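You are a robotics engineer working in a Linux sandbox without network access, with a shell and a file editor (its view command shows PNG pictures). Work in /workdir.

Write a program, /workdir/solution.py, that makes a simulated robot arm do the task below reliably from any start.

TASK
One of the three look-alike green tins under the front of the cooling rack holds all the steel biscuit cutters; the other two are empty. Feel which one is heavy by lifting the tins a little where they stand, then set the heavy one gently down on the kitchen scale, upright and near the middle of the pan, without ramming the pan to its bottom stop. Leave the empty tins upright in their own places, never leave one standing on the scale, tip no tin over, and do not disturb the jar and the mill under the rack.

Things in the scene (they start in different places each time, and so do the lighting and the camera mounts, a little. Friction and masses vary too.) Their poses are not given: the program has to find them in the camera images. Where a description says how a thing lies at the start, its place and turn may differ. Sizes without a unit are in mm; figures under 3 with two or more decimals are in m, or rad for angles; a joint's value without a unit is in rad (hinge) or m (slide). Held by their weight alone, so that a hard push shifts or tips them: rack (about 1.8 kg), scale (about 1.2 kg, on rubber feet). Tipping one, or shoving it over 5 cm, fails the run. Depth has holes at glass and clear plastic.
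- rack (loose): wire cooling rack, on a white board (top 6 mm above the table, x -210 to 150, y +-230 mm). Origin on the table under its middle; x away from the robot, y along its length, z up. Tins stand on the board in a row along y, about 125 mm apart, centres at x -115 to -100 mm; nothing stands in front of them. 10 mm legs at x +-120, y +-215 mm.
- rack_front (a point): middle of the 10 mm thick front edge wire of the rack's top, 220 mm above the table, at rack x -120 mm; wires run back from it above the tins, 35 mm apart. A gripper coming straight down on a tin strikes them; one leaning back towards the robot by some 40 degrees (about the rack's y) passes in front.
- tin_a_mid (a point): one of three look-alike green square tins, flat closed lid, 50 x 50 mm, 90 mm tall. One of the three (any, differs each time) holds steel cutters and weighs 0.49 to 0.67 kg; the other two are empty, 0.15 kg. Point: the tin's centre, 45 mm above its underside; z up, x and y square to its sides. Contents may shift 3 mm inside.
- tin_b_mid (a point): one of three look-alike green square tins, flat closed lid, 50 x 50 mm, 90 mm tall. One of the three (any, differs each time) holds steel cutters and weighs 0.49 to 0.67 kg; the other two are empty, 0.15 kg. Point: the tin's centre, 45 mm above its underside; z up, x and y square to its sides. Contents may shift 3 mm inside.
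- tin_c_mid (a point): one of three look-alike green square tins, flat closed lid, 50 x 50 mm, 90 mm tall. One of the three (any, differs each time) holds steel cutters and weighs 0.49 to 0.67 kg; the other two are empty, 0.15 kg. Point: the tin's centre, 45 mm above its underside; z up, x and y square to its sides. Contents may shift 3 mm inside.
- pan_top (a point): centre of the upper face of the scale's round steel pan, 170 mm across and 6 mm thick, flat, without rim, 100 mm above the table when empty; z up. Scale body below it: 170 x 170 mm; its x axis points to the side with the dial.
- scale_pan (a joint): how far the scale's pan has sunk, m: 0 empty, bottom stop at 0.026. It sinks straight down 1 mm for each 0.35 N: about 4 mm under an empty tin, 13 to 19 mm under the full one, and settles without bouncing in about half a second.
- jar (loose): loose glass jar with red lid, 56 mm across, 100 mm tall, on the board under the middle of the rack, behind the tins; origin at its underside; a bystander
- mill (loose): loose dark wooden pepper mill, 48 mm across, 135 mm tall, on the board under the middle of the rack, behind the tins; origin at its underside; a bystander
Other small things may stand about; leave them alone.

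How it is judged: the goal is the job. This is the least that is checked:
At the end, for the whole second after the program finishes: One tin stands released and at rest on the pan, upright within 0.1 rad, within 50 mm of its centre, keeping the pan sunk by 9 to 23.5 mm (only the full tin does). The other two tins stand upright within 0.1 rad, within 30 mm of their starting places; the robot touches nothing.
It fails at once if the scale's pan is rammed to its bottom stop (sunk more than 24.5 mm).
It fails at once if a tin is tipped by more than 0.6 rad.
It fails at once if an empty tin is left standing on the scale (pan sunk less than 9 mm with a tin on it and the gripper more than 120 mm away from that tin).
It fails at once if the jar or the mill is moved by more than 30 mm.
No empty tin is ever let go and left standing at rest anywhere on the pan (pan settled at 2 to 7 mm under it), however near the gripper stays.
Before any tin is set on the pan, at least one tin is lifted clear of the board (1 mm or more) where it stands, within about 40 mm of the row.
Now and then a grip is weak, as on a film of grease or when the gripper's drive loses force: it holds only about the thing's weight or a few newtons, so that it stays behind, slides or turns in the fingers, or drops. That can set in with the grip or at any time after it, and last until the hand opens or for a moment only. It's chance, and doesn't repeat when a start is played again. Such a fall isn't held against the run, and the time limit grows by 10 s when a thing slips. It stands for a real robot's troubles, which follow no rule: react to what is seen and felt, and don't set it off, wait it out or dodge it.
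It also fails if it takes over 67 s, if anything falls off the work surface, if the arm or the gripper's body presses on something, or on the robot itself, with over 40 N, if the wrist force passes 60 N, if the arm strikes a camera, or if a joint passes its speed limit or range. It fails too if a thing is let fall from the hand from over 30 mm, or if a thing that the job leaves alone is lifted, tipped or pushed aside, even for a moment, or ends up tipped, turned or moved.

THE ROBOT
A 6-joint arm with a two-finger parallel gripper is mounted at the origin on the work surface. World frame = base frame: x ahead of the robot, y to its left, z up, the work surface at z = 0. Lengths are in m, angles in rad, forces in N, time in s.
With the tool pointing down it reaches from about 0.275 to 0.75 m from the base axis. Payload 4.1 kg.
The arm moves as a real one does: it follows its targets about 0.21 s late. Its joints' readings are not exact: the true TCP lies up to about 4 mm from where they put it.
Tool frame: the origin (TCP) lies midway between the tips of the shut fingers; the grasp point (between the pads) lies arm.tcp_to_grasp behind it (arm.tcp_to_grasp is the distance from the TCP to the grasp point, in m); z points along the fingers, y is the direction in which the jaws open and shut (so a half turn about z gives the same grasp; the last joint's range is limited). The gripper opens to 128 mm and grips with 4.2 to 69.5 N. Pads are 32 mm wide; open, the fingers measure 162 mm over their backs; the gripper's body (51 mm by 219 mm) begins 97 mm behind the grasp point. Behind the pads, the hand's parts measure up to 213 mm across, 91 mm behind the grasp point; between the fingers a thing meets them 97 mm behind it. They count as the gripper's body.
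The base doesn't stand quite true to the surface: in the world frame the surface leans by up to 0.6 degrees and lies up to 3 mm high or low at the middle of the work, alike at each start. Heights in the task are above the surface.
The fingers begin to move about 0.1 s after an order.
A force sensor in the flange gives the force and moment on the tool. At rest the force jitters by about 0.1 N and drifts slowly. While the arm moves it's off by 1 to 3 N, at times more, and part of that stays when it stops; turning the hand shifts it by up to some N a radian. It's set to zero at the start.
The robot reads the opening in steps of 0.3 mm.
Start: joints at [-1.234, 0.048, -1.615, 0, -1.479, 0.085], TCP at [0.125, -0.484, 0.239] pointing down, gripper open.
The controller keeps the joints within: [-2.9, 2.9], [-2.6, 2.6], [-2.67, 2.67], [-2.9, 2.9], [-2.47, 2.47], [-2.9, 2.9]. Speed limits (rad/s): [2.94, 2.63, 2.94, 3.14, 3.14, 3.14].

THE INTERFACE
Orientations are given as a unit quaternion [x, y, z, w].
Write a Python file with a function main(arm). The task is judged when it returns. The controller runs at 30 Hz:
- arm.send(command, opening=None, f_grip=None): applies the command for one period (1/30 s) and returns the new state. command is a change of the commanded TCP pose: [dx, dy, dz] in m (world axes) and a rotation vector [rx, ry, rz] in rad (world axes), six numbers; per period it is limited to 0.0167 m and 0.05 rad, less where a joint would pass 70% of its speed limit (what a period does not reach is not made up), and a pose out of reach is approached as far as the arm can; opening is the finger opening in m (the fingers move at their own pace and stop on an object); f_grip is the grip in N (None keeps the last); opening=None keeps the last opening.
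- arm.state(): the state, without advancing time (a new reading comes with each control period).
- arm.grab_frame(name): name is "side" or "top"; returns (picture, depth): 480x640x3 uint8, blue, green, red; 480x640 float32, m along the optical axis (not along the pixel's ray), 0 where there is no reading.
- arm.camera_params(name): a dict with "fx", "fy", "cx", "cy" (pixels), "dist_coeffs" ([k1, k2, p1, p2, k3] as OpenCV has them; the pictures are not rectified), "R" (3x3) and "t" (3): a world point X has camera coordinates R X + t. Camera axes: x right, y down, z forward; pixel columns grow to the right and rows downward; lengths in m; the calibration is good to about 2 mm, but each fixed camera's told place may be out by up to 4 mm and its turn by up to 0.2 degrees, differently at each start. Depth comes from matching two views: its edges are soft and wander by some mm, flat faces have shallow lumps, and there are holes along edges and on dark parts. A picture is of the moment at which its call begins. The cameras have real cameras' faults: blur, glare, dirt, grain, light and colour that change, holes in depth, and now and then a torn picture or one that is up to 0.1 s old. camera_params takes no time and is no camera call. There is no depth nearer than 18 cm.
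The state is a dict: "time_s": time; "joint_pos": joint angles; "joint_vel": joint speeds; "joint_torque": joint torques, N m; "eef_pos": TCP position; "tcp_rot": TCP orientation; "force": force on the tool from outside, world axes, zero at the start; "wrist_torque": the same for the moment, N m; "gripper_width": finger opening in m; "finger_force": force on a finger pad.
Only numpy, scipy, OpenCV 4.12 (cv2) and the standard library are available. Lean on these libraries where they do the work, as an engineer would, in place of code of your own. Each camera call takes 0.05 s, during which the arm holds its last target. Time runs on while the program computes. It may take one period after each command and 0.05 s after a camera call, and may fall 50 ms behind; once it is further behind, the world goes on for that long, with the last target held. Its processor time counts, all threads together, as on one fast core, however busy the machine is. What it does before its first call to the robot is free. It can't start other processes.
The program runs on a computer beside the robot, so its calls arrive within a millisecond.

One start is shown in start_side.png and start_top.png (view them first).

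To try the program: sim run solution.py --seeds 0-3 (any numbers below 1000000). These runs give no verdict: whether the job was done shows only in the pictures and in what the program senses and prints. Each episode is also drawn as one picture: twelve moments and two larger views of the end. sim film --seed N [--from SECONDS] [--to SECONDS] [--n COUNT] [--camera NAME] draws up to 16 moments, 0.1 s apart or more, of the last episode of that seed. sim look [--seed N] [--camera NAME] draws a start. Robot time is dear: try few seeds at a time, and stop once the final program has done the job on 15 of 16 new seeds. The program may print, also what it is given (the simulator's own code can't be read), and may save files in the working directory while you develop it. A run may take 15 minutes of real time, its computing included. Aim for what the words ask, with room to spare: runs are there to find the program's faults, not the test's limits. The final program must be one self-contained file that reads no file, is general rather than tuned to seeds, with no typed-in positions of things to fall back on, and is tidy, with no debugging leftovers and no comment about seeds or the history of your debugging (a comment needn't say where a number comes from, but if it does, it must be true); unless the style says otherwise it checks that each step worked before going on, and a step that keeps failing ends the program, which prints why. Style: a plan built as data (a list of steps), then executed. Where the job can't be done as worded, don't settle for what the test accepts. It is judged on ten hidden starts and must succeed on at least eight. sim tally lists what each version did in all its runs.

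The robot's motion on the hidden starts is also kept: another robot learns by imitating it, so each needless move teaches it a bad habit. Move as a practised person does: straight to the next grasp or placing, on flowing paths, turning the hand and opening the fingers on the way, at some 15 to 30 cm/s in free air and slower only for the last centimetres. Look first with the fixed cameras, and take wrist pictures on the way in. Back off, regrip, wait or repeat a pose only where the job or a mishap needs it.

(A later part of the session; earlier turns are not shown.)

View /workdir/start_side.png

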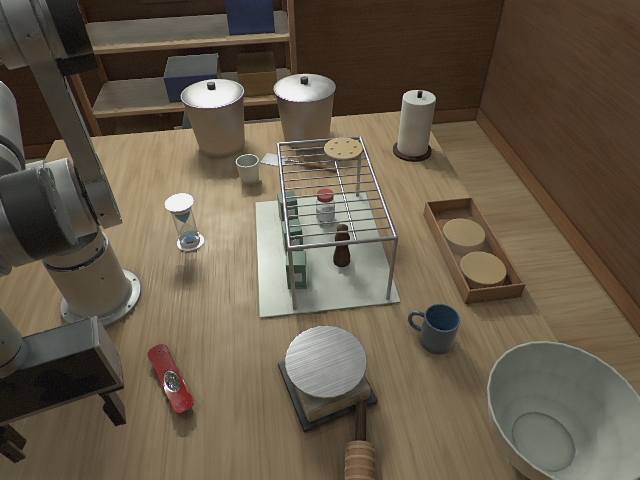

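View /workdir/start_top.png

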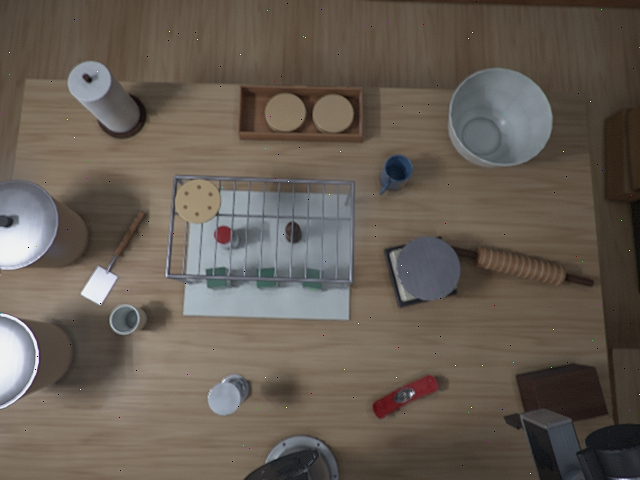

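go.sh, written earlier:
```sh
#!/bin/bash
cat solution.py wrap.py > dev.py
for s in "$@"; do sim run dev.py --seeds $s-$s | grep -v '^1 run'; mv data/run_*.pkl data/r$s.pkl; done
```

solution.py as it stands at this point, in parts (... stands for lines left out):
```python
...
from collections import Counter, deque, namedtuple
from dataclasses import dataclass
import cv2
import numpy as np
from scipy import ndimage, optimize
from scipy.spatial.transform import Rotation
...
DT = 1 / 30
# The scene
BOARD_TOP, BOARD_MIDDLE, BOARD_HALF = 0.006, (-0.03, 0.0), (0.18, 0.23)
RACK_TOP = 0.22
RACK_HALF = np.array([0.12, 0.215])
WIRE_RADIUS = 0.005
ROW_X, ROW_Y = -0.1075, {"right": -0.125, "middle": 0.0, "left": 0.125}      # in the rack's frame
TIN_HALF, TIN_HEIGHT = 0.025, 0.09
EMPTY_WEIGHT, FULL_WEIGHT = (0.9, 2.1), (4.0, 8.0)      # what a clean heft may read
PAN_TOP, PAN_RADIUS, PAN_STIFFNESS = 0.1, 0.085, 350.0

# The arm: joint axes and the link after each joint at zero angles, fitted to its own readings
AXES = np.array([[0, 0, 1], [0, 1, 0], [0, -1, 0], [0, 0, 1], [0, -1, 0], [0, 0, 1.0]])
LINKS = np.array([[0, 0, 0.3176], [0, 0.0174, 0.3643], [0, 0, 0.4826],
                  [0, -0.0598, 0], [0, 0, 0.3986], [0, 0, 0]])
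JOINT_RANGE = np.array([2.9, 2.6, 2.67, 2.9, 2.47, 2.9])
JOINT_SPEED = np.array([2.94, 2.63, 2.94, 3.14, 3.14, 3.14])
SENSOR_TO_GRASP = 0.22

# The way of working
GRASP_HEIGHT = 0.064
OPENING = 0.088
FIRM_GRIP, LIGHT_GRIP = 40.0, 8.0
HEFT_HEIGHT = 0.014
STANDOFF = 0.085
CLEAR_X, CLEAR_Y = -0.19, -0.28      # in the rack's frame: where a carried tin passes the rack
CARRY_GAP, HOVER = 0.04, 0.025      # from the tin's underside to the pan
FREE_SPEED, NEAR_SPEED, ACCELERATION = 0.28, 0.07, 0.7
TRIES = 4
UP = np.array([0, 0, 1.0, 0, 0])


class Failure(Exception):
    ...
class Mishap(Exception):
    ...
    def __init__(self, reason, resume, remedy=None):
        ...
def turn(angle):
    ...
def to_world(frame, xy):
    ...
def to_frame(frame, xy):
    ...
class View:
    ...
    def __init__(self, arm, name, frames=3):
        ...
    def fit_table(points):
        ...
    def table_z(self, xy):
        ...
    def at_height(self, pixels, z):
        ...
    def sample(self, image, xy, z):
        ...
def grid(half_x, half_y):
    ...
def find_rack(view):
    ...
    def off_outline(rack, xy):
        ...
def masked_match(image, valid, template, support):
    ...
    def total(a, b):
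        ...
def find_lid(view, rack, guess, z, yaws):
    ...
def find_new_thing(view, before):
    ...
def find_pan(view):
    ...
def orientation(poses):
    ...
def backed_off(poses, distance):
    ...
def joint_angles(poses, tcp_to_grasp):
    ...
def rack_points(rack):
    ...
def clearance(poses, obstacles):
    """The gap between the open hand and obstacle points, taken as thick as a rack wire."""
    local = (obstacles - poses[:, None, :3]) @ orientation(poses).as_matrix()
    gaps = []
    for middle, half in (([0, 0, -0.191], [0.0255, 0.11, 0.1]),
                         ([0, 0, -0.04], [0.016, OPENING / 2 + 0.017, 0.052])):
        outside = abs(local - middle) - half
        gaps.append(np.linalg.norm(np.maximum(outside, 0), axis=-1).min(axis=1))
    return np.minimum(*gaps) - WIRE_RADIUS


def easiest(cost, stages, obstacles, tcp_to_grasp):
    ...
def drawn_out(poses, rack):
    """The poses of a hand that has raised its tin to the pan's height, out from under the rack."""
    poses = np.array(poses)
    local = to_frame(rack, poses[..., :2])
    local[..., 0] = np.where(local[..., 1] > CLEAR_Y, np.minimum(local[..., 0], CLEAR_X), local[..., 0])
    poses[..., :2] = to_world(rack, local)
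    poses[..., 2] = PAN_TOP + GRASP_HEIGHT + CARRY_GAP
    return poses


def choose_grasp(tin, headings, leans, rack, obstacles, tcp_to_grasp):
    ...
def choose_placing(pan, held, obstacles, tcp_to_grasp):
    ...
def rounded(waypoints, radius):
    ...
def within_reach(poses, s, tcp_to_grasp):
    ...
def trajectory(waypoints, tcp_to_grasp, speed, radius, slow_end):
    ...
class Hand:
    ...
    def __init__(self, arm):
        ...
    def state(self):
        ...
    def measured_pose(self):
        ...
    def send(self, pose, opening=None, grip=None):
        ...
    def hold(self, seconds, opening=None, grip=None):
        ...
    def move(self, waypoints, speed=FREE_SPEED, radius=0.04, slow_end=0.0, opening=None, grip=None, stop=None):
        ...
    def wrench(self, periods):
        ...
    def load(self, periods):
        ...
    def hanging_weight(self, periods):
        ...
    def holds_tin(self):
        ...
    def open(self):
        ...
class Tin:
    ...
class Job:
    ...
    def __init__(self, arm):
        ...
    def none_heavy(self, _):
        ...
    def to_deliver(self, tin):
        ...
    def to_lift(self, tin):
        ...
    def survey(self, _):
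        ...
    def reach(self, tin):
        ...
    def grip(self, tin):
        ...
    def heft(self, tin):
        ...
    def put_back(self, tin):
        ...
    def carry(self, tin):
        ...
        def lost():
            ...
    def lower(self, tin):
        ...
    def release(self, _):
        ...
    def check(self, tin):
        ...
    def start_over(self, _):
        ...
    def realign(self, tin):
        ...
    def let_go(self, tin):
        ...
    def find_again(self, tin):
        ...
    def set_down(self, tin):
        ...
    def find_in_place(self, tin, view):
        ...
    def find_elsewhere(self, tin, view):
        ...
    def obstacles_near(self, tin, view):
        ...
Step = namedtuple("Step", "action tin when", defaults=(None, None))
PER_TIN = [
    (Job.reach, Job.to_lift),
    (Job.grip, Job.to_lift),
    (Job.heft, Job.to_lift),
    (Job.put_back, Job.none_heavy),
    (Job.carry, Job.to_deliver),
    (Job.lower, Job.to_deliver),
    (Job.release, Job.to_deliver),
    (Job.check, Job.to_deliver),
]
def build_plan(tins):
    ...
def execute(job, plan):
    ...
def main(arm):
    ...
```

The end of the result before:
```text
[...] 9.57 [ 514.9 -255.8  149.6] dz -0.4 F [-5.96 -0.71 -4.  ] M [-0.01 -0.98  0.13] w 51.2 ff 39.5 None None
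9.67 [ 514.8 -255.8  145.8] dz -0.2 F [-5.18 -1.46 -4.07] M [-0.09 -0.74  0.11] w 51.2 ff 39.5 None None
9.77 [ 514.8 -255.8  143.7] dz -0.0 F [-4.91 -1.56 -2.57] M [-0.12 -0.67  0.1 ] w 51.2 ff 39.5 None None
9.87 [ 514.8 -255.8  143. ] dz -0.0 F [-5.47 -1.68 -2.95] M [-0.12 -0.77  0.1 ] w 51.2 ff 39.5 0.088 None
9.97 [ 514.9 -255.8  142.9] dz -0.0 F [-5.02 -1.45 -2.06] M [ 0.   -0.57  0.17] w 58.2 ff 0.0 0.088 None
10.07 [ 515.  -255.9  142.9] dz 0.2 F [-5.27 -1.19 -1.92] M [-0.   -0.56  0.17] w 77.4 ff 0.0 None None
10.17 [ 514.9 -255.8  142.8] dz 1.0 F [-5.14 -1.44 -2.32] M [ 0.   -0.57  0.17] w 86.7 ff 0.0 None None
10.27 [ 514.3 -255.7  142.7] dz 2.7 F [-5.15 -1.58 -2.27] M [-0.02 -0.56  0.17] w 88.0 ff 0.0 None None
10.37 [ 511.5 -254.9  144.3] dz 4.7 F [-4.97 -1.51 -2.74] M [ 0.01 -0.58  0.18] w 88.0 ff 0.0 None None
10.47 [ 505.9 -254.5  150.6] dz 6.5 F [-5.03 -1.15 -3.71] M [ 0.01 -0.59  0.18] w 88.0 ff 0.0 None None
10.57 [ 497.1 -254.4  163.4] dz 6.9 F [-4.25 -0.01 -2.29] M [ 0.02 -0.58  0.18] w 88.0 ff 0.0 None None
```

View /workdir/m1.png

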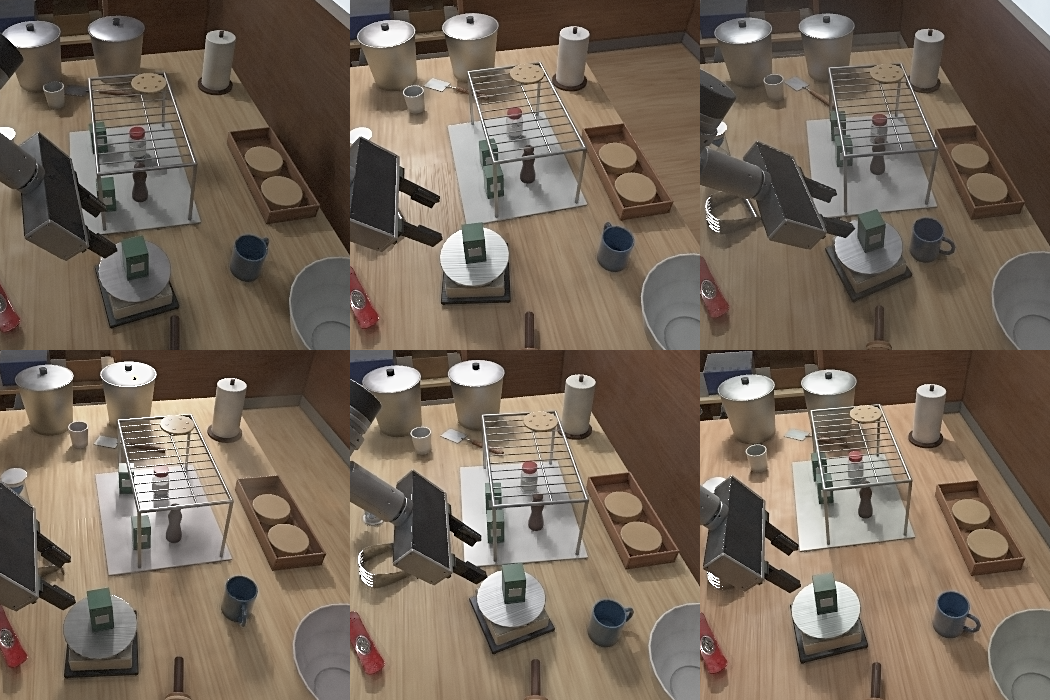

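```bash
cd /workdir; sed -i 's/(0.9, 2.1), (4.0, 8.0)/(0.9, 2.4), (4.0, 8.0)/' solution.py; python3 - <<'E'
s=open('solution.py').read()
s=s.replace("SENSOR_TO_GRASP = 0.22\n","SENSOR_TO_GRASP = 0.22              # lever of the wrist moment, measured with tins in hand\n")
s=s.replace("GRASP_HEIGHT = 0.064\n","GRASP_HEIGHT = 0.064                # above the tin's underside: it hangs upright by itself\n")
s=s.replace("STANDOFF = 0.085\n","STANDOFF = 0.085                    # back along the fingers, until they pass over the tins\n")
s=s.replace("    gaps = []\n    for middle, half in (([0, 0, -0.191], [0.0255, 0.11, 0.1]),\n                         ([0, 0, -0.04], [0.016, OPENING / 2 + 0.017, 0.052])):\n","    body = [0, 0, -0.191], [0.0255, 0.11, 0.1]\n    fingers = [0, 0, -0.04], [0.016, OPENING / 2 + 0.017, 0.052]\n    gaps = []\n    for middle, half in (body, fingers):\n")
s=s.replace("raised its tin to the pan's height, out","raised its tin above the pan's height, out")
open('solution.py','w').write(s)
E
sed -n 1,365p solution.py
```

```text
"""Find the heavy tin under the cooling rack by hefting, and stand it on the kitchen scale.

A hand pose is [x, y, z, yaw, lean]: the grasp point, the heading of the fingers, and how far
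they lean from straight down towards that heading. The jaws always shut horizontally.
A flat pose (rack, tin) is [x, y, yaw]. Units are m, rad, N and s.
"""
from collections import Counter, deque, namedtuple
from dataclasses import dataclass

import cv2
import numpy as np
from scipy import ndimage, optimize
from scipy.spatial.transform import Rotation

cv2.setNumThreads(1)
DT = 1 / 30

# The scene
BOARD_TOP, BOARD_MIDDLE, BOARD_HALF = 0.006, (-0.03, 0.0), (0.18, 0.23)
RACK_TOP = 0.22
RACK_HALF = np.array([0.12, 0.215])
WIRE_RADIUS = 0.005
ROW_X, ROW_Y = -0.1075, {"right": -0.125, "middle": 0.0, "left": 0.125}      # in the rack's frame
TIN_HALF, TIN_HEIGHT = 0.025, 0.09
EMPTY_WEIGHT, FULL_WEIGHT = (0.9, 2.4), (4.0, 8.0)      # what a clean heft may read
PAN_TOP, PAN_RADIUS, PAN_STIFFNESS = 0.1, 0.085, 350.0

# The arm: joint axes and the link after each joint at zero angles, fitted to its own readings
AXES = np.array([[0, 0, 1], [0, 1, 0], [0, -1, 0], [0, 0, 1], [0, -1, 0], [0, 0, 1.0]])
LINKS = np.array([[0, 0, 0.3176], [0, 0.0174, 0.3643], [0, 0, 0.4826],
                  [0, -0.0598, 0], [0, 0, 0.3986], [0, 0, 0]])
JOINT_RANGE = np.array([2.9, 2.6, 2.67, 2.9, 2.47, 2.9])
JOINT_SPEED = np.array([2.94, 2.63, 2.94, 3.14, 3.14, 3.14])
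SENSOR_TO_GRASP = 0.22              # lever of the wrist moment, measured with tins in hand

# The way of working
GRASP_HEIGHT = 0.064                # above the tin's underside: it hangs upright by itself
OPENING = 0.088
FIRM_GRIP, LIGHT_GRIP = 40.0, 8.0
HEFT_HEIGHT = 0.014
STANDOFF = 0.085                    # back along the fingers, until they pass over the tins
CLEAR_X, CLEAR_Y = -0.19, -0.28      # in the rack's frame: where a carried tin passes the rack
CARRY_GAP, HOVER = 0.04, 0.025      # from the tin's underside to the pan
FREE_SPEED, NEAR_SPEED, ACCELERATION = 0.28, 0.07, 0.7
TRIES = 4
UP = np.array([0, 0, 1.0, 0, 0])


class Failure(Exception):
    """The job cannot go on."""


class Mishap(Exception):
    """A step went wrong. After the remedy, if any, the plan goes on at the step named by resume."""

    def __init__(self, reason, resume, remedy=None):
        super().__init__(reason)
        self.resume, self.remedy = resume, remedy


def turn(angle):
    c, s = np.cos(angle), np.sin(angle)
    return np.array([[c, -s], [s, c]])


def to_world(frame, xy):
    return np.asarray(xy) @ turn(frame[2]).T + frame[:2]


def to_frame(frame, xy):
    return (np.asarray(xy) - frame[:2]) @ turn(frame[2])


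# ---------------------------------------------------------------- seeing

class View:
    """A few frames of one fixed camera, merged, with each pixel's height above the table."""

    def __init__(self, arm, name, frames=3):
        p = arm.camera_params(name)
        self.R, self.t = np.asarray(p["R"]), np.asarray(p["t"])
        self.K = np.array([[p["fx"], 0, p["cx"]], [0, p["fy"], p["cy"]], [0, 0, 1.0]])
        self.dist = np.asarray(p["dist_coeffs"], float)
        self.eye = -self.t @ self.R
        pictures, depths = zip(*(arm.grab_frame(name) for _ in range(frames)))
        picture = cv2.medianBlur(np.median(pictures, axis=0).astype("f4"), 3) + 8
        self.green = np.log(picture[..., 1] / picture[..., 2])
        depth = np.median(depths, axis=0)
        pixels = np.dstack(np.meshgrid(np.arange(640.0), np.arange(480.0)))
        flat = cv2.undistortPoints(pixels.reshape(-1, 1, 2), self.K, self.dist)
        self.rays = np.dstack([flat.reshape(480, 640, 2), np.ones((480, 640))]) @ self.R
        cloud = self.eye + self.rays * depth[..., None]
        self.plane = self.fit_table(cloud[::4, ::4].reshape(-1, 3))
        height = cloud[..., 2] - cloud[..., :2] @ self.plane[:2] - self.plane[2]
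        self.height = np.where(depth > 0, height, -1).astype("f4")
        self.cloud = np.dstack([cloud[..., :2], self.height])

    @staticmethod
    def fit_table(points):
        points = points[np.all(abs(points - [0.52, 0, 0]) < [0.38, 0.6, 0.03], axis=1)]
        basis = np.c_[points[:, :2], np.ones(len(points))]
        keep = np.ones(len(points), bool)
        for tolerance in (0.015, 0.008, 0.005, 0.004):
            plane = np.linalg.lstsq(basis[keep], points[keep, 2], rcond=None)[0]
            keep = abs(basis @ plane - points[:, 2]) < tolerance
        return plane

    def table_z(self, xy):
        """Depth is biased by more than the table can be off, so its level is bounded."""
        middle = np.array([0.5, 0.0])
        level = np.clip(middle @ self.plane[:2] + self.plane[2], -0.003, 0.003)
        return level + (xy - middle) @ self.plane[:2]

    def at_height(self, pixels, z):
        rays = self.rays[pixels]
        return self.eye[:2] + rays[:, :2] * (z - self.eye[2]) / rays[:, 2:]

    def sample(self, image, xy, z):
        """The image's values where it shows a grid of points at height z."""
        seen = np.dstack([xy, np.full(xy.shape[:2], z)]) @ self.R.T + self.t
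        x, y = seen[..., 0] / seen[..., 2], seen[..., 1] / seen[..., 2]
        k1, k2, _, _, k3 = self.dist
        r2 = x * x + y * y
        radial = 1 + r2 * (k1 + r2 * (k2 + r2 * k3))
        uv = np.dstack([x * radial, y * radial]) * self.K.diagonal()[:2] + self.K[:2, 2]
        return cv2.remap(image, uv.astype("f4"), None, cv2.INTER_LINEAR)


def grid(half_x, half_y):
    """Points 1 mm apart around the origin; the half sizes are in mm."""
    return np.dstack(np.mgrid[-half_x:half_x + 1, -half_y:half_y + 1]) * 0.001


def find_rack(view):
    """Match the outline of the rack's top to the points at its height."""
    points = view.at_height((view.height > 0.17) & (view.height < 0.235), RACK_TOP)
    cell, low = 0.006, np.array([0.1, -0.6])
    counts = np.histogram2d(*((points - low) / cell + 0.5).T, (np.arange(161), np.arange(201)))[0]
    occupied = cv2.GaussianBlur((counts > 0).astype("f4"), (0, 0), 1)
    corners = np.array([[1, 1], [1, -1], [-1, -1], [-1, 1]]) * RACK_HALF
    best, guess = 0, None
    for yaw in np.arange(-0.7, 0.71, 0.035):
        outline = np.zeros((101, 101), "f4")
        cv2.polylines(outline, [np.rint(corners @ turn(yaw).T / cell + 50)[:, ::-1].astype("i4")], True, 1)
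        score = cv2.filter2D(occupied, -1, outline / outline.sum(), borderType=cv2.BORDER_CONSTANT)
        if score.max() > best:
            best = score.max()
            guess = np.r_[low + cell * np.array(np.unravel_index(score.argmax(), score.shape)), yaw]
    if best < 0.3:
        return None

    def off_outline(rack, xy):
        return (abs(to_frame(rack, xy)) - RACK_HALF).max(axis=1)

    near = points[abs(off_outline(guess, points)) < 0.012]
    return optimize.least_squares(off_outline, guess, args=(near,), loss="cauchy", f_scale=0.003).x


def masked_match(image, valid, template, support):
    """Normalised correlation over the pixels that are valid and in the template's support."""
    def total(a, b):
        return cv2.matchTemplate(a.astype("f4"), b.astype("f4"), cv2.TM_CCORR)

    n = np.maximum(total(valid, support), 1)
    image_sum, template_sum = total(valid * image, support), total(valid, support * template)
    covariance = total(valid * image, support * template) - image_sum * template_sum / n
    image_spread = total(valid * image ** 2, support) - image_sum ** 2 / n
    template_spread = total(valid, support * template ** 2) - template_sum ** 2 / n
    return covariance / np.sqrt(np.maximum(image_spread * template_spread, 1e-6))


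def find_lid(view, rack, guess, z, yaws):
    """Match a green, raised square at height z near the flat pose guess."""
    xy = to_world(guess, grid(60, 66))
    green, height = view.sample(view.green, xy, z), view.sample(view.height, xy, z)
    eye = view.eye
    crossing = to_frame(rack, eye[:2] + (xy - eye[:2]) * (eye[2] - RACK_TOP) / (eye[2] - z))
    visible = abs(crossing[..., 0] + RACK_HALF[0]) > 0.007
    measured = visible & (height > -0.02) & (height < z + 0.025)
    best, pose = 0.65, None
    for yaw in yaws:
        outside = abs(grid(42, 42) @ turn(yaw)).max(axis=-1) - TIN_HALF
        lid, rim = 1 / (1 + np.exp(outside / 0.001)), abs(outside) < 0.008
        score = masked_match(green, visible, lid, rim) + 0.3 * masked_match(height, measured, lid, rim)
        if score.max() > best:
            best = score.max()
            shift = np.unravel_index(score.argmax(), score.shape) - np.array(score.shape) // 2
            pose = np.r_[to_world(guess, shift * 0.001), guess[2] + yaw]
    if pose is None:
        return None
    lid_height = view.sample(view.height, to_world(pose, grid(20, 20)), z)
    return pose if np.mean(abs(lid_height - z) < 0.02) > 0.12 else None


def find_new_thing(view, before):
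    """Place and height of the greenest tin-sized thing that has appeared since the view before."""
    raised = (view.height > before.height + 0.03) & (before.height > -0.02) & (view.height < 0.22)
    labels, count = ndimage.label(ndimage.binary_opening(raised, np.ones((5, 5))))
    neutral = np.median(view.green[abs(view.height) < 0.01])
    best, found = neutral + 0.2, None
    for blob in (labels == label for label in range(1, count + 1)):
        green = np.median(view.green[blob])
        if 150 < blob.sum() < 2500 and green > best:
            top = np.percentile(view.height[blob], 75)
            best, found = green, (view.at_height(blob & (view.height > top - 0.015), top).mean(axis=0), top)
    return found


def find_pan(view):
    """The centre of the pan-sized disc at the pan's height."""
    level = (abs(view.height - PAN_TOP) < 0.012).astype("u1")
    level = cv2.morphologyEx(level, cv2.MORPH_CLOSE, np.ones((3, 3)))
    level = cv2.morphologyEx(level, cv2.MORPH_OPEN, np.ones((7, 7)))
    best, centre = 0.018, None
    for contour in cv2.findContours(level, cv2.RETR_EXTERNAL, cv2.CHAIN_APPROX_NONE)[0]:
        if len(contour) < 100:
            continue
        rim = view.at_height((contour[:, 0, 1], contour[:, 0, 0]), PAN_TOP)
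        fit = optimize.least_squares(lambda c: np.linalg.norm(rim - c[:2], axis=1) - c[2],
                                     np.r_[rim.mean(axis=0), PAN_RADIUS], loss="soft_l1", f_scale=0.002)
        error = abs(fit.x[2] - PAN_RADIUS) + abs(fit.fun).mean()
        if error < best:
            best, centre = error, fit.x[:2]
    return centre


# ---------------------------------------------------------------- choosing poses and paths

def orientation(poses):
    poses = np.asarray(poses)
    yaw, lean = poses[..., 3], poses[..., 4]
    return Rotation.from_euler("ZYX", np.stack([yaw, -lean, np.full_like(yaw, np.pi)], axis=-1))


def backed_off(poses, distance):
    """The poses moved back along the fingers."""
    poses = np.array(poses)
    poses[..., :3] -= distance * orientation(poses).as_matrix()[..., 2]
    return poses


def joint_angles(poses, tcp_to_grasp):
    """Inverse kinematics of many poses at once; a pose that is not reached gives nan."""
    goal = orientation(poses).as_matrix()
    target = poses[:, :3] + tcp_to_grasp * goal[..., 2]
    q = np.tile([0, 0, -2.0, 0, -0.8, 0], (len(poses), 1))
    q[:, 0] = np.arctan2(poses[:, 1], poses[:, 0])
    q[:, 5] = q[:, 0] - poses[:, 3]
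    for _ in range(20):
        R, tip, origins, axes = np.eye(3), np.zeros_like(target), [], []
        for angle, axis, link in zip(q.T, AXES, LINKS):
            R = R @ Rotation.from_rotvec(angle[:, None] * axis).as_matrix()
            origins.append(tip)
            axes.append(R @ axis)
            tip = tip + R @ link
        twist = Rotation.from_matrix(goal @ (R * [-1, -1, 1]).transpose(0, 2, 1)).as_rotvec()
        error = np.c_[target - tip, twist]
        if abs(error).max() < 1e-4:
            break
        Jt = np.stack([np.c_[np.cross(a, tip - o), a] for a, o in zip(axes, origins)], axis=1)
        step = np.linalg.solve(Jt @ Jt.transpose(0, 2, 1) + 1e-5 * np.eye(6), Jt @ error[..., None])[..., 0]
        q += step / np.maximum(1, abs(step).max(axis=1, keepdims=True) / 0.4)
    q[abs(error).max(axis=1) > 2e-3] = np.nan
    return q


def rack_points(rack):
    """Points along the rack's front wire, side wires and front legs."""
    along = np.linspace(0, 1, 40)[:, None]
    x, y = RACK_HALF
    bars = [([-x, -y, RACK_TOP], [-x, y, RACK_TOP])]
    for side in (-y, y):
        bars += [([-x, side, RACK_TOP], [x, side, RACK_TOP]), ([-x, side, RACK_TOP], [-x, side, 0])]
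    points = np.vstack([(1 - along) * a + along * b for a, b in bars])
    points[:, :2] = to_world(rack, points[:, :2])
    return points


def clearance(poses, obstacles):
    """The gap between the open hand and obstacle points, taken as thick as a rack wire."""
    local = (obstacles - poses[:, None, :3]) @ orientation(poses).as_matrix()
    body = [0, 0, -0.191], [0.0255, 0.11, 0.1]
    fingers = [0, 0, -0.04], [0.016, OPENING / 2 + 0.017, 0.052]
    gaps = []
    for middle, half in (body, fingers):
        outside = abs(local - middle) - half
        gaps.append(np.linalg.norm(np.maximum(outside, 0), axis=-1).min(axis=1))
    return np.minimum(*gaps) - WIRE_RADIUS


def easiest(cost, stages, obstacles, tcp_to_grasp):
    """The candidate that keeps best away from obstacles, joint limits and the wrist's singularity.

    stages holds, for each moment of the motion, the poses of all candidates."""
    worst = np.zeros(len(cost))
    for poses in stages:
        q = joint_angles(poses, tcp_to_grasp)
        gap = clearance(poses, obstacles)
        room = (JOINT_RANGE - abs(q)).min(axis=1)
        awkward = (np.maximum(0.024 - gap, 0) / 0.006) ** 2 + (np.maximum(0.15 - room, 0) / 0.05) ** 2 \
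            + (np.maximum(0.45 + q[:, 4], 0) / 0.12) ** 2
        worst = np.maximum(worst, np.where((gap > 0.002) & (room > 0.02), awkward, np.inf))
    if not np.isfinite(worst.min()):
        raise Failure("no hand pose is both in reach and clear of the things around")
    return np.argmin(cost + worst)


def drawn_out(poses, rack):
    """The poses of a hand that has raised its tin above the pan's height, out from under the rack."""
    poses = np.array(poses)
    local = to_frame(rack, poses[..., :2])
    local[..., 0] = np.where(local[..., 1] > CLEAR_Y, np.minimum(local[..., 0], CLEAR_X), local[..., 0])
    poses[..., :2] = to_world(rack, local)
    poses[..., 2] = PAN_TOP + GRASP_HEIGHT + CARRY_GAP
    return poses


def choose_grasp(tin, headings, leans, rack, obstacles, tcp_to_grasp):
    """A leaning grasp above the centre of a standing tin, nearly square to one of the headings."""
    heading, lean, twist, short = (a.ravel() for a in np.meshgrid(
        headings, np.radians(leans), np.arange(-0.25, 0.26, 0.05), [0, 0.004]))
    yaw = heading + twist
    poses = np.c_[tin.place[0] - short * np.cos(yaw), tin.place[1] - short * np.sin(yaw),
                  np.full(len(yaw), tin.base + GRASP_HEIGHT), yaw, lean]
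    cost = (twist / 0.1) ** 2 + (short / 0.005) ** 2 + ((lean - np.radians(40)) / 0.15) ** 2
    cost += np.minimum(((yaw - rack[2]) / 0.25) ** 2, 3)
    stages = poses, poses + HEFT_HEIGHT * UP, backed_off(poses, STANDOFF), drawn_out(poses, rack)
    return poses[easiest(cost, stages, obstacles, tcp_to_grasp)]


def choose_placing(pan, held, obstacles, tcp_to_grasp):
    """The hand's pose as its tin meets the pan: the same lean, and no more turn than needed."""
    turns = np.arange(-1.5, 1.51, 0.1)
    poses = np.tile(np.r_[pan + [0, 0, GRASP_HEIGHT], held[3:]], (len(turns), 1))
    poses[:, 3] += turns
    stages = poses - 0.02 * UP, poses + CARRY_GAP * UP, backed_off(poses, STANDOFF)
    return poses[easiest((turns / 0.3) ** 2, stages, obstacles, tcp_to_grasp)]


def rounded(waypoints, radius):
    """Closely spaced poses along the waypoints with rounded corners, and the length up to each."""
    scale = np.array([1, 1, 1, 0.2, 0.2])
    points = [np.array(waypoints[0])]
    u = np.linspace(0, 1, 25)[:, None]
    for before, corner, after in zip(waypoints, waypoints[1:], waypoints[2:]):
        a, b = (corner + (end - corner) * min(0.5, radius / (np.linalg.norm((end - corner) * scale) + 1e-9))
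                for end in (before, after))
        points += list((1 - u) ** 2 * a + 2 * u * (1 - u) * corner + u ** 2 * b)
    points = np.array(points + [waypoints[-1]])
    length = np.r_[0, np.cumsum(np.linalg.norm(np.diff(points, axis=0) * scale, axis=1) + 1e-9)]
    s = np.linspace(0, length[-1], max(12, int(length[-1] / 0.004)))
    return np.stack([np.interp(s, length, column) for column in points.T], axis=1), s


def within_reach(poses, s, tcp_to_grasp):
    """The path, arched upward if the elbow would fold too far, and the joints' speed per unit of path speed."""
    coarse = np.linspace(0, len(s) - 1, len(s) // 5 + 3).round().astype(int)
    arch = np.sin(np.pi * s / s[-1])[:, None] ** 2 * UP
    for room in (0.06, 0.015):
        for height in np.arange(0, min(0.11, s[-1] / 5), 0.02):
            path = poses + height * arch
            q = joint_angles(path[coarse], tcp_to_grasp)
            if np.all(abs(q) < JOINT_RANGE - room):
                rate = (abs(np.gradient(q, s[coarse], axis=0)) / JOINT_SPEED).max(axis=1)
                return path, np.interp(s, s[coarse], rate)
```

```bash
cd /workdir; sed -i 's/^CLEAR_X, CLEAR_Y = -0.19, -0.28      #/CLEAR_X, CLEAR_Y = -0.19, -0.28     #/' solution.py; md5sum solution.py; sim run solution.py --seeds 2000-2007
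```

```text
23b28743467020d994dfc782d32424d8  solution.py
seed 2000: ran (12.62 s, 1.02 s of it while the program computed)
  peaks (forces smoothed over 0.04 s; joint_speed as a share of its limit): {'wrist_N': 7.38, 'joint_speed': 0.44}
  printed:
    right tin: 5.8 N
    done: the right tin stands 8 mm from the middle of the pan
seed 2001: ran (17.29 s, 0.99 s of it while the program computed)
  peaks (forces smoothed over 0.04 s; joint_speed as a share of its limit): {'wrist_N': 7.48, 'joint_speed': 0.46}
  printed:
    right tin: 1.5 N
    middle tin: 6.1 N
    done: the middle tin stands 9 mm from the middle of the pan
seed 2002: ran (17.26 s, 0.89 s of it while the program computed)
  peaks (forces smoothed over 0.04 s; joint_speed as a share of its limit): {'wrist_N': 7.23, 'joint_speed': 0.45}
  printed:
    right tin: 1.7 N
    middle tin: 5.4 N
    done: the middle tin stands 10 mm from the middle of the pan
seed 2003: ran (21.34 s, 0.91 s of it while the program computed)
  peaks (forces smoothed over 0.04 s; joint_speed as a share of its limit): {'wrist_N': 7.98, 'joint_speed': 0.45}
  printed:
    right tin: 1.8 N
    middle tin: 1.7 N
    left tin: 5.8 N
    done: the left tin stands 7 mm from the middle of the pan
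seed 2004: ran (21.12 s, 0.95 s of it while the program computed)
  peaks (forces smoothed over 0.04 s; joint_speed as a share of its limit): {'wrist_N': 7.87, 'joint_speed': 0.45}
  printed:
    right tin: 1.7 N
    middle tin: 1.6 N
    left tin: 5.4 N
    done: the left tin stands 5 mm from the middle of the pan
seed 2005: ran (11.89 s, 0.92 s of it while the program computed)
  peaks (forces smoothed over 0.04 s; joint_speed as a share of its limit): {'wrist_N': 7.55, 'joint_speed': 0.4}
  printed:
    right tin: 6.6 N
    done: the right tin stands 8 mm from the middle of the pan
seed 2006: ran (16.97 s, 1.01 s of it while the program computed)
  peaks (forces smoothed over 0.04 s; joint_speed as a share of its limit): {'wrist_N': 7.65, 'joint_speed': 0.45}
  printed:
    right tin: 1.6 N
    middle tin: 5.2 N
    done: the middle tin stands 6 mm from the middle of the pan
seed 2007: ran (16.74 s, 0.97 s of it while the program computed)
  peaks (forces smoothed over 0.04 s; joint_speed as a share of its limit): {'wrist_N': 7.32, 'joint_speed': 0.45}
  printed:
    right tin: 1.6 N
    middle tin: 5.5 N
    done: the middle tin stands 7 mm from the middle of the pan
seed 2000 drawn, picture: /workdir/pics/film_56_2000.png
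seed 2001 drawn, picture: /workdir/pics/film_56_2001.png
seed 2002 drawn, picture: /workdir/pics/film_56_2002.png
seed 2003 drawn, picture: /workdir/pics/film_56_2003.png
seed 2004 drawn, picture: /workdir/pics/film_56_2004.png
seed 2005 drawn, picture: /workdir/pics/film_56_2005.png
seed 2006 drawn, picture: /workdir/pics/film_56_2006.png
seed 2007 drawn, picture: /workdir/pics/film_56_2007.png
8 run
```

```bash
cd /workdir; sim run solution.py --seeds 2008-2015; python3 -c "
import cv2,numpy as np,glob
im=[cv2.imread(glob.glob(f'pics/film_*_{s}.png')[0]) for s in range(2000,2016)]
cv2.imwrite('m1.png',np.vstack([np.hstack([a[675+90:-50,600+190:-140] for a in im[i:i+6]]+[np.zeros((310,270,3),'u1')]*(6-len(im[i:i+6]))) for i in (0,6,12)]))
cv2.imwrite('m2.png',np.vstack([np.hstack([cv2.resize(a[675+110:675+330,120:460],None,fx=1.3,fy=1.3) for a in im[i:i+4]]) for i in (0,4,8,12)]))"
```

View /workdir/m1.png

View /workdir/m2.png

```text
seed 2008: ran (12.19 s, 0.96 s of it while the program computed)
  peaks (forces smoothed over 0.04 s; joint_speed as a share of its limit): {'wrist_N': 7.12, 'joint_speed': 0.43}
  printed:
    right tin: 6.0 N
    done: the right tin stands 3 mm from the middle of the pan
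seed 2009: ran (19.03 s, 0.93 s of it while the program computed)
  peaks (forces smoothed over 0.04 s; joint_speed as a share of its limit): {'wrist_N': 7.85, 'joint_speed': 0.45}
  printed:
    right tin: 1.8 N
    middle tin: -3.2 N
    heft: the tin does not hang firmly in the fingers
    middle tin: 5.8 N
    done: the middle tin stands 8 mm from the middle of the pan
seed 2010: ran (17.34 s, 0.94 s of it while the program computed)
  peaks (forces smoothed over 0.04 s; joint_speed as a share of its limit): {'wrist_N': 7.18, 'joint_speed': 0.45}
  printed:
    right tin: 1.7 N
    middle tin: 6.2 N
    done: the middle tin stands 9 mm from the middle of the pan
seed 2011: ran (21.48 s, 0.95 s of it while the program computed)
  peaks (forces smoothed over 0.04 s; joint_speed as a share of its limit): {'wrist_N': 7.24, 'joint_speed': 0.45}
  printed:
    right tin: 1.7 N
    middle tin: 1.6 N
    left tin: 6.3 N
    done: the left tin stands 6 mm from the middle of the pan
seed 2012: ran (21.55 s, 0.92 s of it while the program computed)
  peaks (forces smoothed over 0.04 s; joint_speed as a share of its limit): {'wrist_N': 8.29, 'joint_speed': 0.45}
  printed:
    right tin: 1.5 N
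    middle tin: 1.7 N
    left tin: 6.5 N
    done: the left tin stands 5 mm from the middle of the pan
seed 2013: ran (16.85 s, 0.95 s of it while the program computed)
  peaks (forces smoothed over 0.04 s; joint_speed as a share of its limit): {'wrist_N': 8.21, 'joint_speed': 0.45}
  printed:
    right tin: 1.6 N
    middle tin: 6.3 N
    done: the middle tin stands 3 mm from the middle of the pan
seed 2014: ran (21.69 s, 0.92 s of it while the program computed)
  peaks (forces smoothed over 0.04 s; joint_speed as a share of its limit): {'wrist_N': 7.63, 'joint_speed': 0.45}
  printed:
    right tin: 1.8 N
    middle tin: 1.7 N
    left tin: 6.4 N
    done: the left tin stands 3 mm from the middle of the pan
seed 2015: ran (16.66 s, 0.92 s of it while the program computed)
  peaks (forces smoothed over 0.04 s; joint_speed as a share of its limit): {'wrist_N': 8.02, 'joint_speed': 0.43}
  printed:
    right tin: 1.5 N
    middle tin: 6.3 N
    done: the middle tin stands 6 mm from the middle of the pan
seed 2008 drawn, picture: /workdir/pics/film_64_2008.png
seed 2009 drawn, picture: /workdir/pics/film_64_2009.png
seed 2010 drawn, picture: /workdir/pics/film_64_2010.png
seed 2011 drawn, picture: /workdir/pics/film_64_2011.png
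seed 2012 drawn, picture: /workdir/pics/film_64_2012.png
seed 2013 drawn, picture: /workdir/pics/film_64_2013.png
seed 2014 drawn, picture: /workdir/pics/film_64_2014.png
seed 2015 drawn, picture: /workdir/pics/film_64_2015.png
8 run
```

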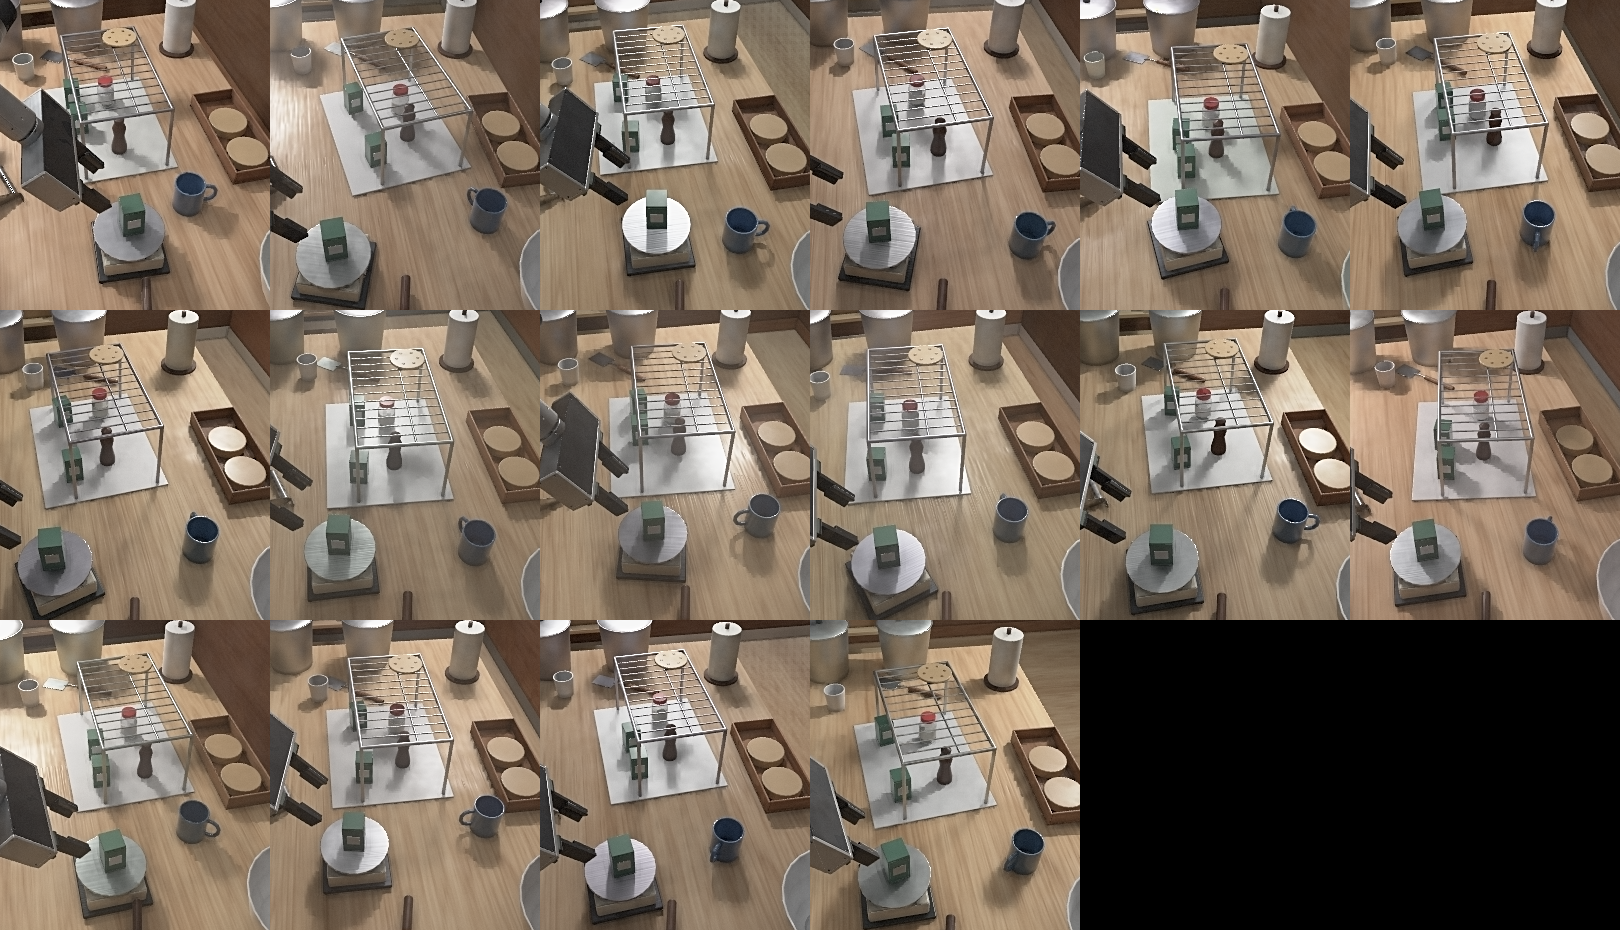

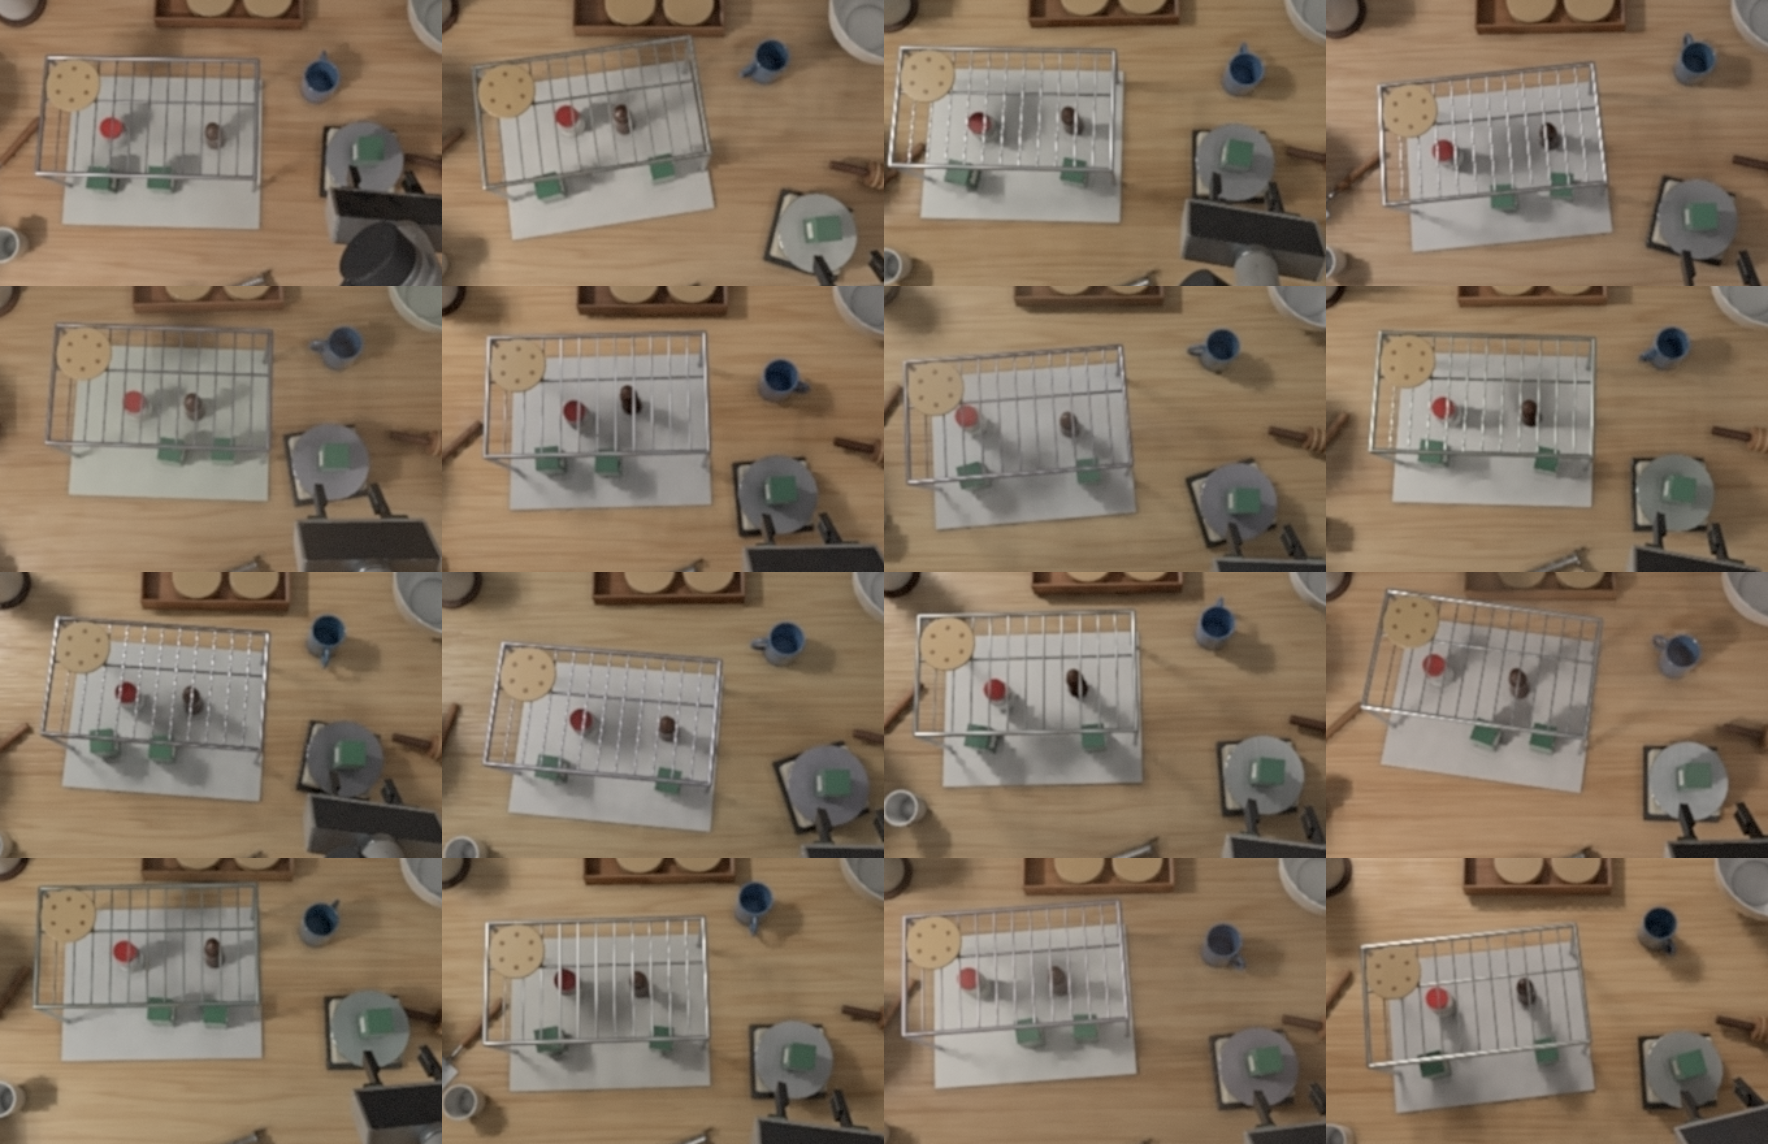

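```bash
cd /workdir; DROP=6.3 ./go.sh 1; DROP=11.8 ./go.sh 6; md5sum solution.py; sim tally | tail -30; grep -n "seed\|pickle\|open(" solution.py
```

```text
seed 1: ran (22.47 s, 1.47 s of it while the program computed)
  peaks (forces smoothed over 0.04 s; joint_speed as a share of its limit): {'wrist_N': 7.61, 'joint_speed': 0.41}
  printed:
    right tin: 6.7 N
    carry: the tin was lost on the way
    right tin: 6.7 N
    done: the right tin stands 8 mm from the middle of the pan
seed 1 drawn, picture: /workdir/pics/film_65_1.png
seed 6: ran (17.12 s, 0.88 s of it while the program computed)
  peaks (forces smoothed over 0.04 s; joint_speed as a share of its limit): {'wrist_N': 7.73, 'joint_speed': 0.44}
  printed:
    right tin: 1.5 N
    middle tin: 5.5 N
    carry: the tin was lost on the way
    stopped: the tin has fallen on its side, and its lid cannot be told from its bottom
seed 6 drawn, picture: /workdir/pics/film_66_6.png
23b28743467020d994dfc782d32424d8  solution.py
versions 1-5: 34 runs
version 6, dev.py: 1 runs, on seeds 4; peak wrist force 12 N, highest fall 5 mm, largest shift of a thing to be left alone 526 mm
version 7, dev.py: 1 runs, on seeds 1; peak wrist force 7 N, highest fall 87 mm, largest shift of a thing to be left alone 237 mm
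version 8, dev.py: 1 runs, on seeds 5; peak wrist force 13 N, highest fall 98 mm, largest shift of a thing to be left alone 218 mm
version 9, dev.py: 1 runs, on seeds 6; peak wrist force 13 N, highest fall 31 mm, largest shift of a thing to be left alone 431 mm
version 10, dev.py: 1 runs, on seeds 1; peak wrist force 8 N, highest fall 24 mm, largest shift of a thing to be left alone 288 mm
version 11, dev.py: 1 runs, on seeds 5; peak wrist force 23 N, highest fall 0 mm, largest shift of a thing to be left alone 417 mm
version 12, dev.py: 1 runs, on seeds 6; peak wrist force 24 N, highest fall 31 mm, largest shift of a thing to be left alone 458 mm
version 13, dev.py: 1 runs, on seeds 4; peak wrist force 10 N, highest fall 30 mm, largest shift of a thing to be left alone 528 mm
version 14, dev.py: 6 runs, on seeds 100-105; peak wrist force 10 N, highest fall 1 mm, largest shift of a thing to be left alone 525 mm
version 15, solution.py as it stands: 16 runs, on seeds 2000-2015; peak wrist force 8 N, highest fall 0 mm, largest shift of a thing to be left alone 623 mm
version 16, dev.py: 1 runs, on seeds 1; peak wrist force 8 N, highest fall 33 mm, largest shift of a thing to be left alone 285 mm
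version 17, dev.py: 1 runs, on seeds 6; peak wrist force 8 N, highest fall 64 mm, largest shift of a thing to be left alone 313 mm
444:    def open(self):
587:        self.hand.open()
617:        hand.open()
638:        hand.open()
```

```bash
cd /workdir; cat > chk.py <<'E'
import pickle,cv2,numpy as np,solution as S
class A:
    def __init__(s,d,fr): s.d=d;s.fr=list(fr)
    def camera_params(s,n): return s.d['cam'][n]
    def grab_frame(s,n): return s.fr.pop(0)[2]
ims=[]
for k in (1,100,101,102,103,104,105):
    d=pickle.load(open(f'data/r{k}.pkl','rb'));F=d['frames']
    a=S.View(A(d,F[:3]),'top');b=S.View(A(d,F[-4:-1]),'top');rack=S.find_rack(a);pan=S.find_pan(a);o=''
    for n,y in S.ROW_Y.items():
        g=np.r_[S.to_world(rack,[S.ROW_X,y]),rack[2]];Y=np.arange(-.3,.31,.04)
        p,q=S.find_lid(a,rack,g,.099,Y),S.find_lid(b,rack,g,.099,Y)
        o+=f'{n}: '+('trip to pan %.0f mm; '%(1e3*np.hypot(np.linalg.norm(p[:2]-pan),.078)) if q is None else 'moved %.0f mm; '%(1e3*np.linalg.norm(p[:2]-q[:2])))
    print(k,o,'rack moved %.1f mm'%(1e3*np.linalg.norm(S.find_rack(b)[:2]-rack[:2])))
    g0,g1=[cv2.cvtColor(f[2][0],6) for f in (F[1],F[-2])]
    if k>1: ims.append(np.dstack([g0,g0,g1]))
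cv2.imwrite('m1.png',np.vstack([np.hstack(ims[:3]),np.hstack(ims[3:])]))
E
python3 chk.py
```

View /workdir/m1.png

```text
1 right: trip to pan 291 mm; middle: moved 0 mm; left: moved 0 mm;  rack moved 0.4 mm
100 right: moved 6 mm; middle: trip to pan 412 mm; left: moved 1 mm;  rack moved 0.2 mm
101 right: moved 2 mm; middle: moved 2 mm; left: trip to pan 514 mm;  rack moved 0.7 mm
102 right: trip to pan 279 mm; middle: moved 0 mm; left: moved 1 mm;  rack moved 0.2 mm
103 right: moved 4 mm; middle: trip to pan 458 mm; left: moved 1 mm;  rack moved 0.3 mm
104 right: moved 1 mm; middle: moved 4 mm; left: trip to pan 527 mm;  rack moved 1.1 mm
105 right: trip to pan 379 mm; middle: moved 1 mm; left: moved 0 mm;  rack moved 0.7 mm
```

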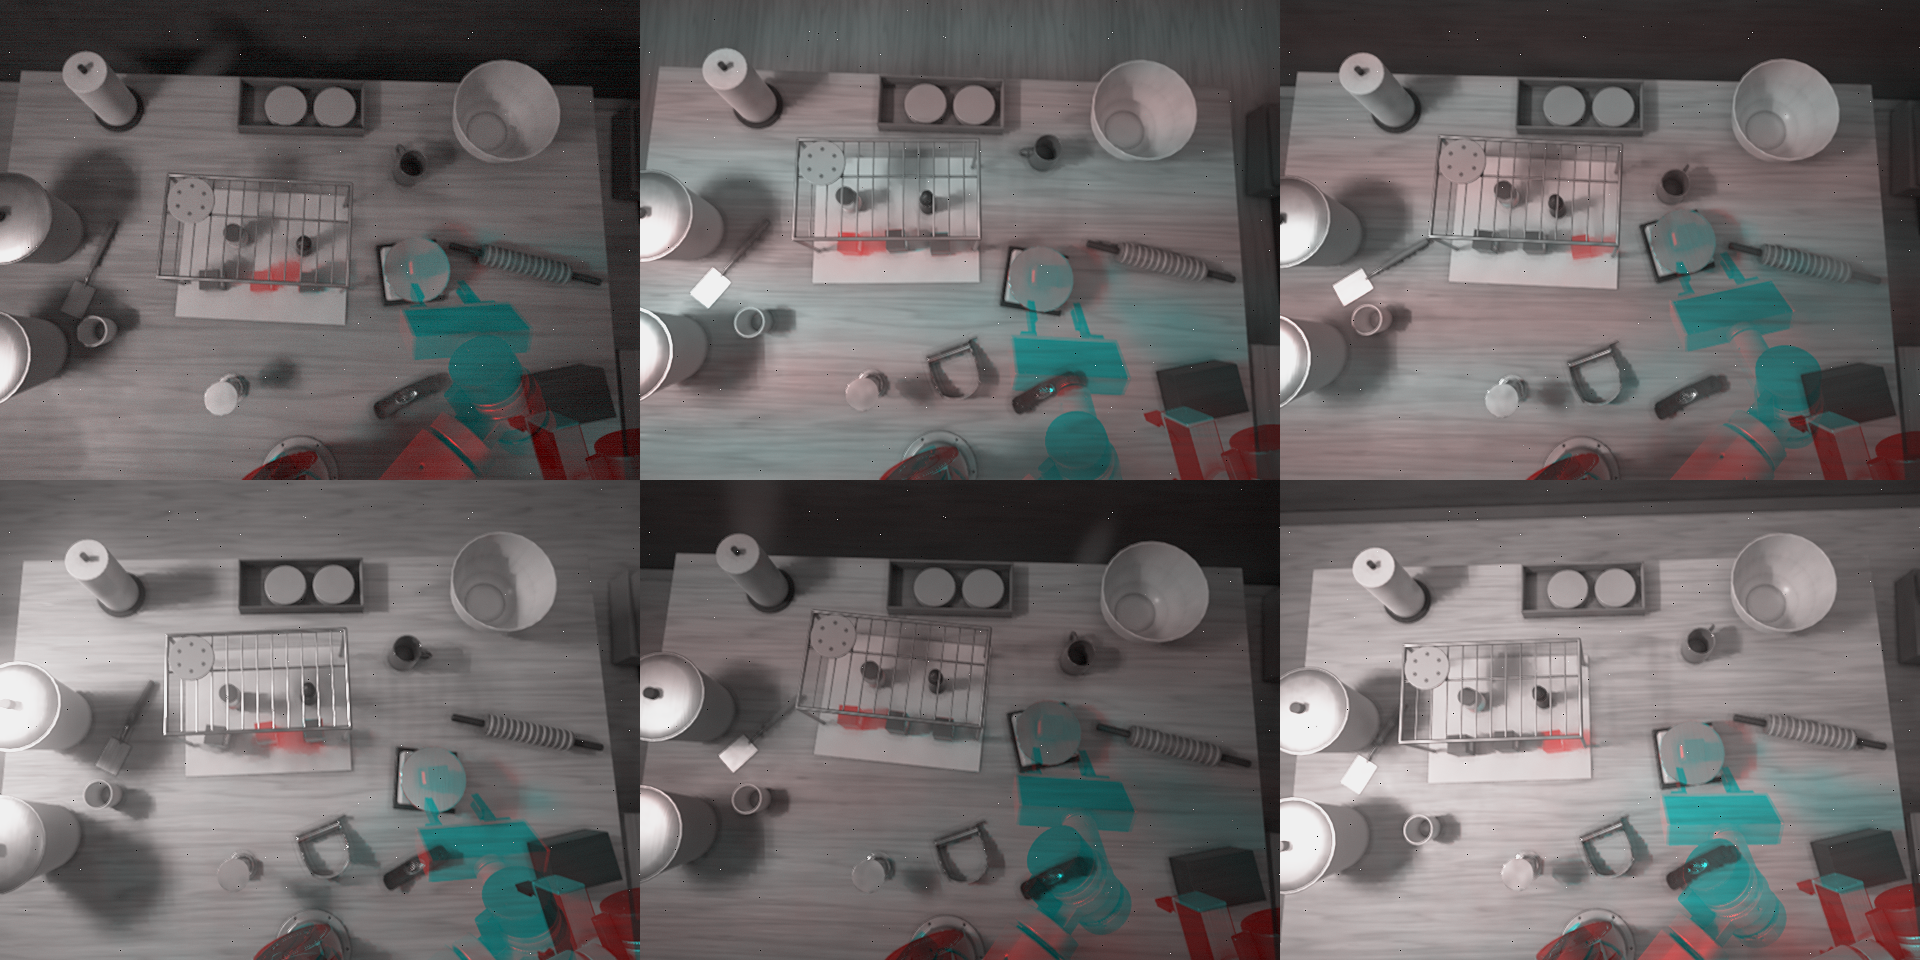

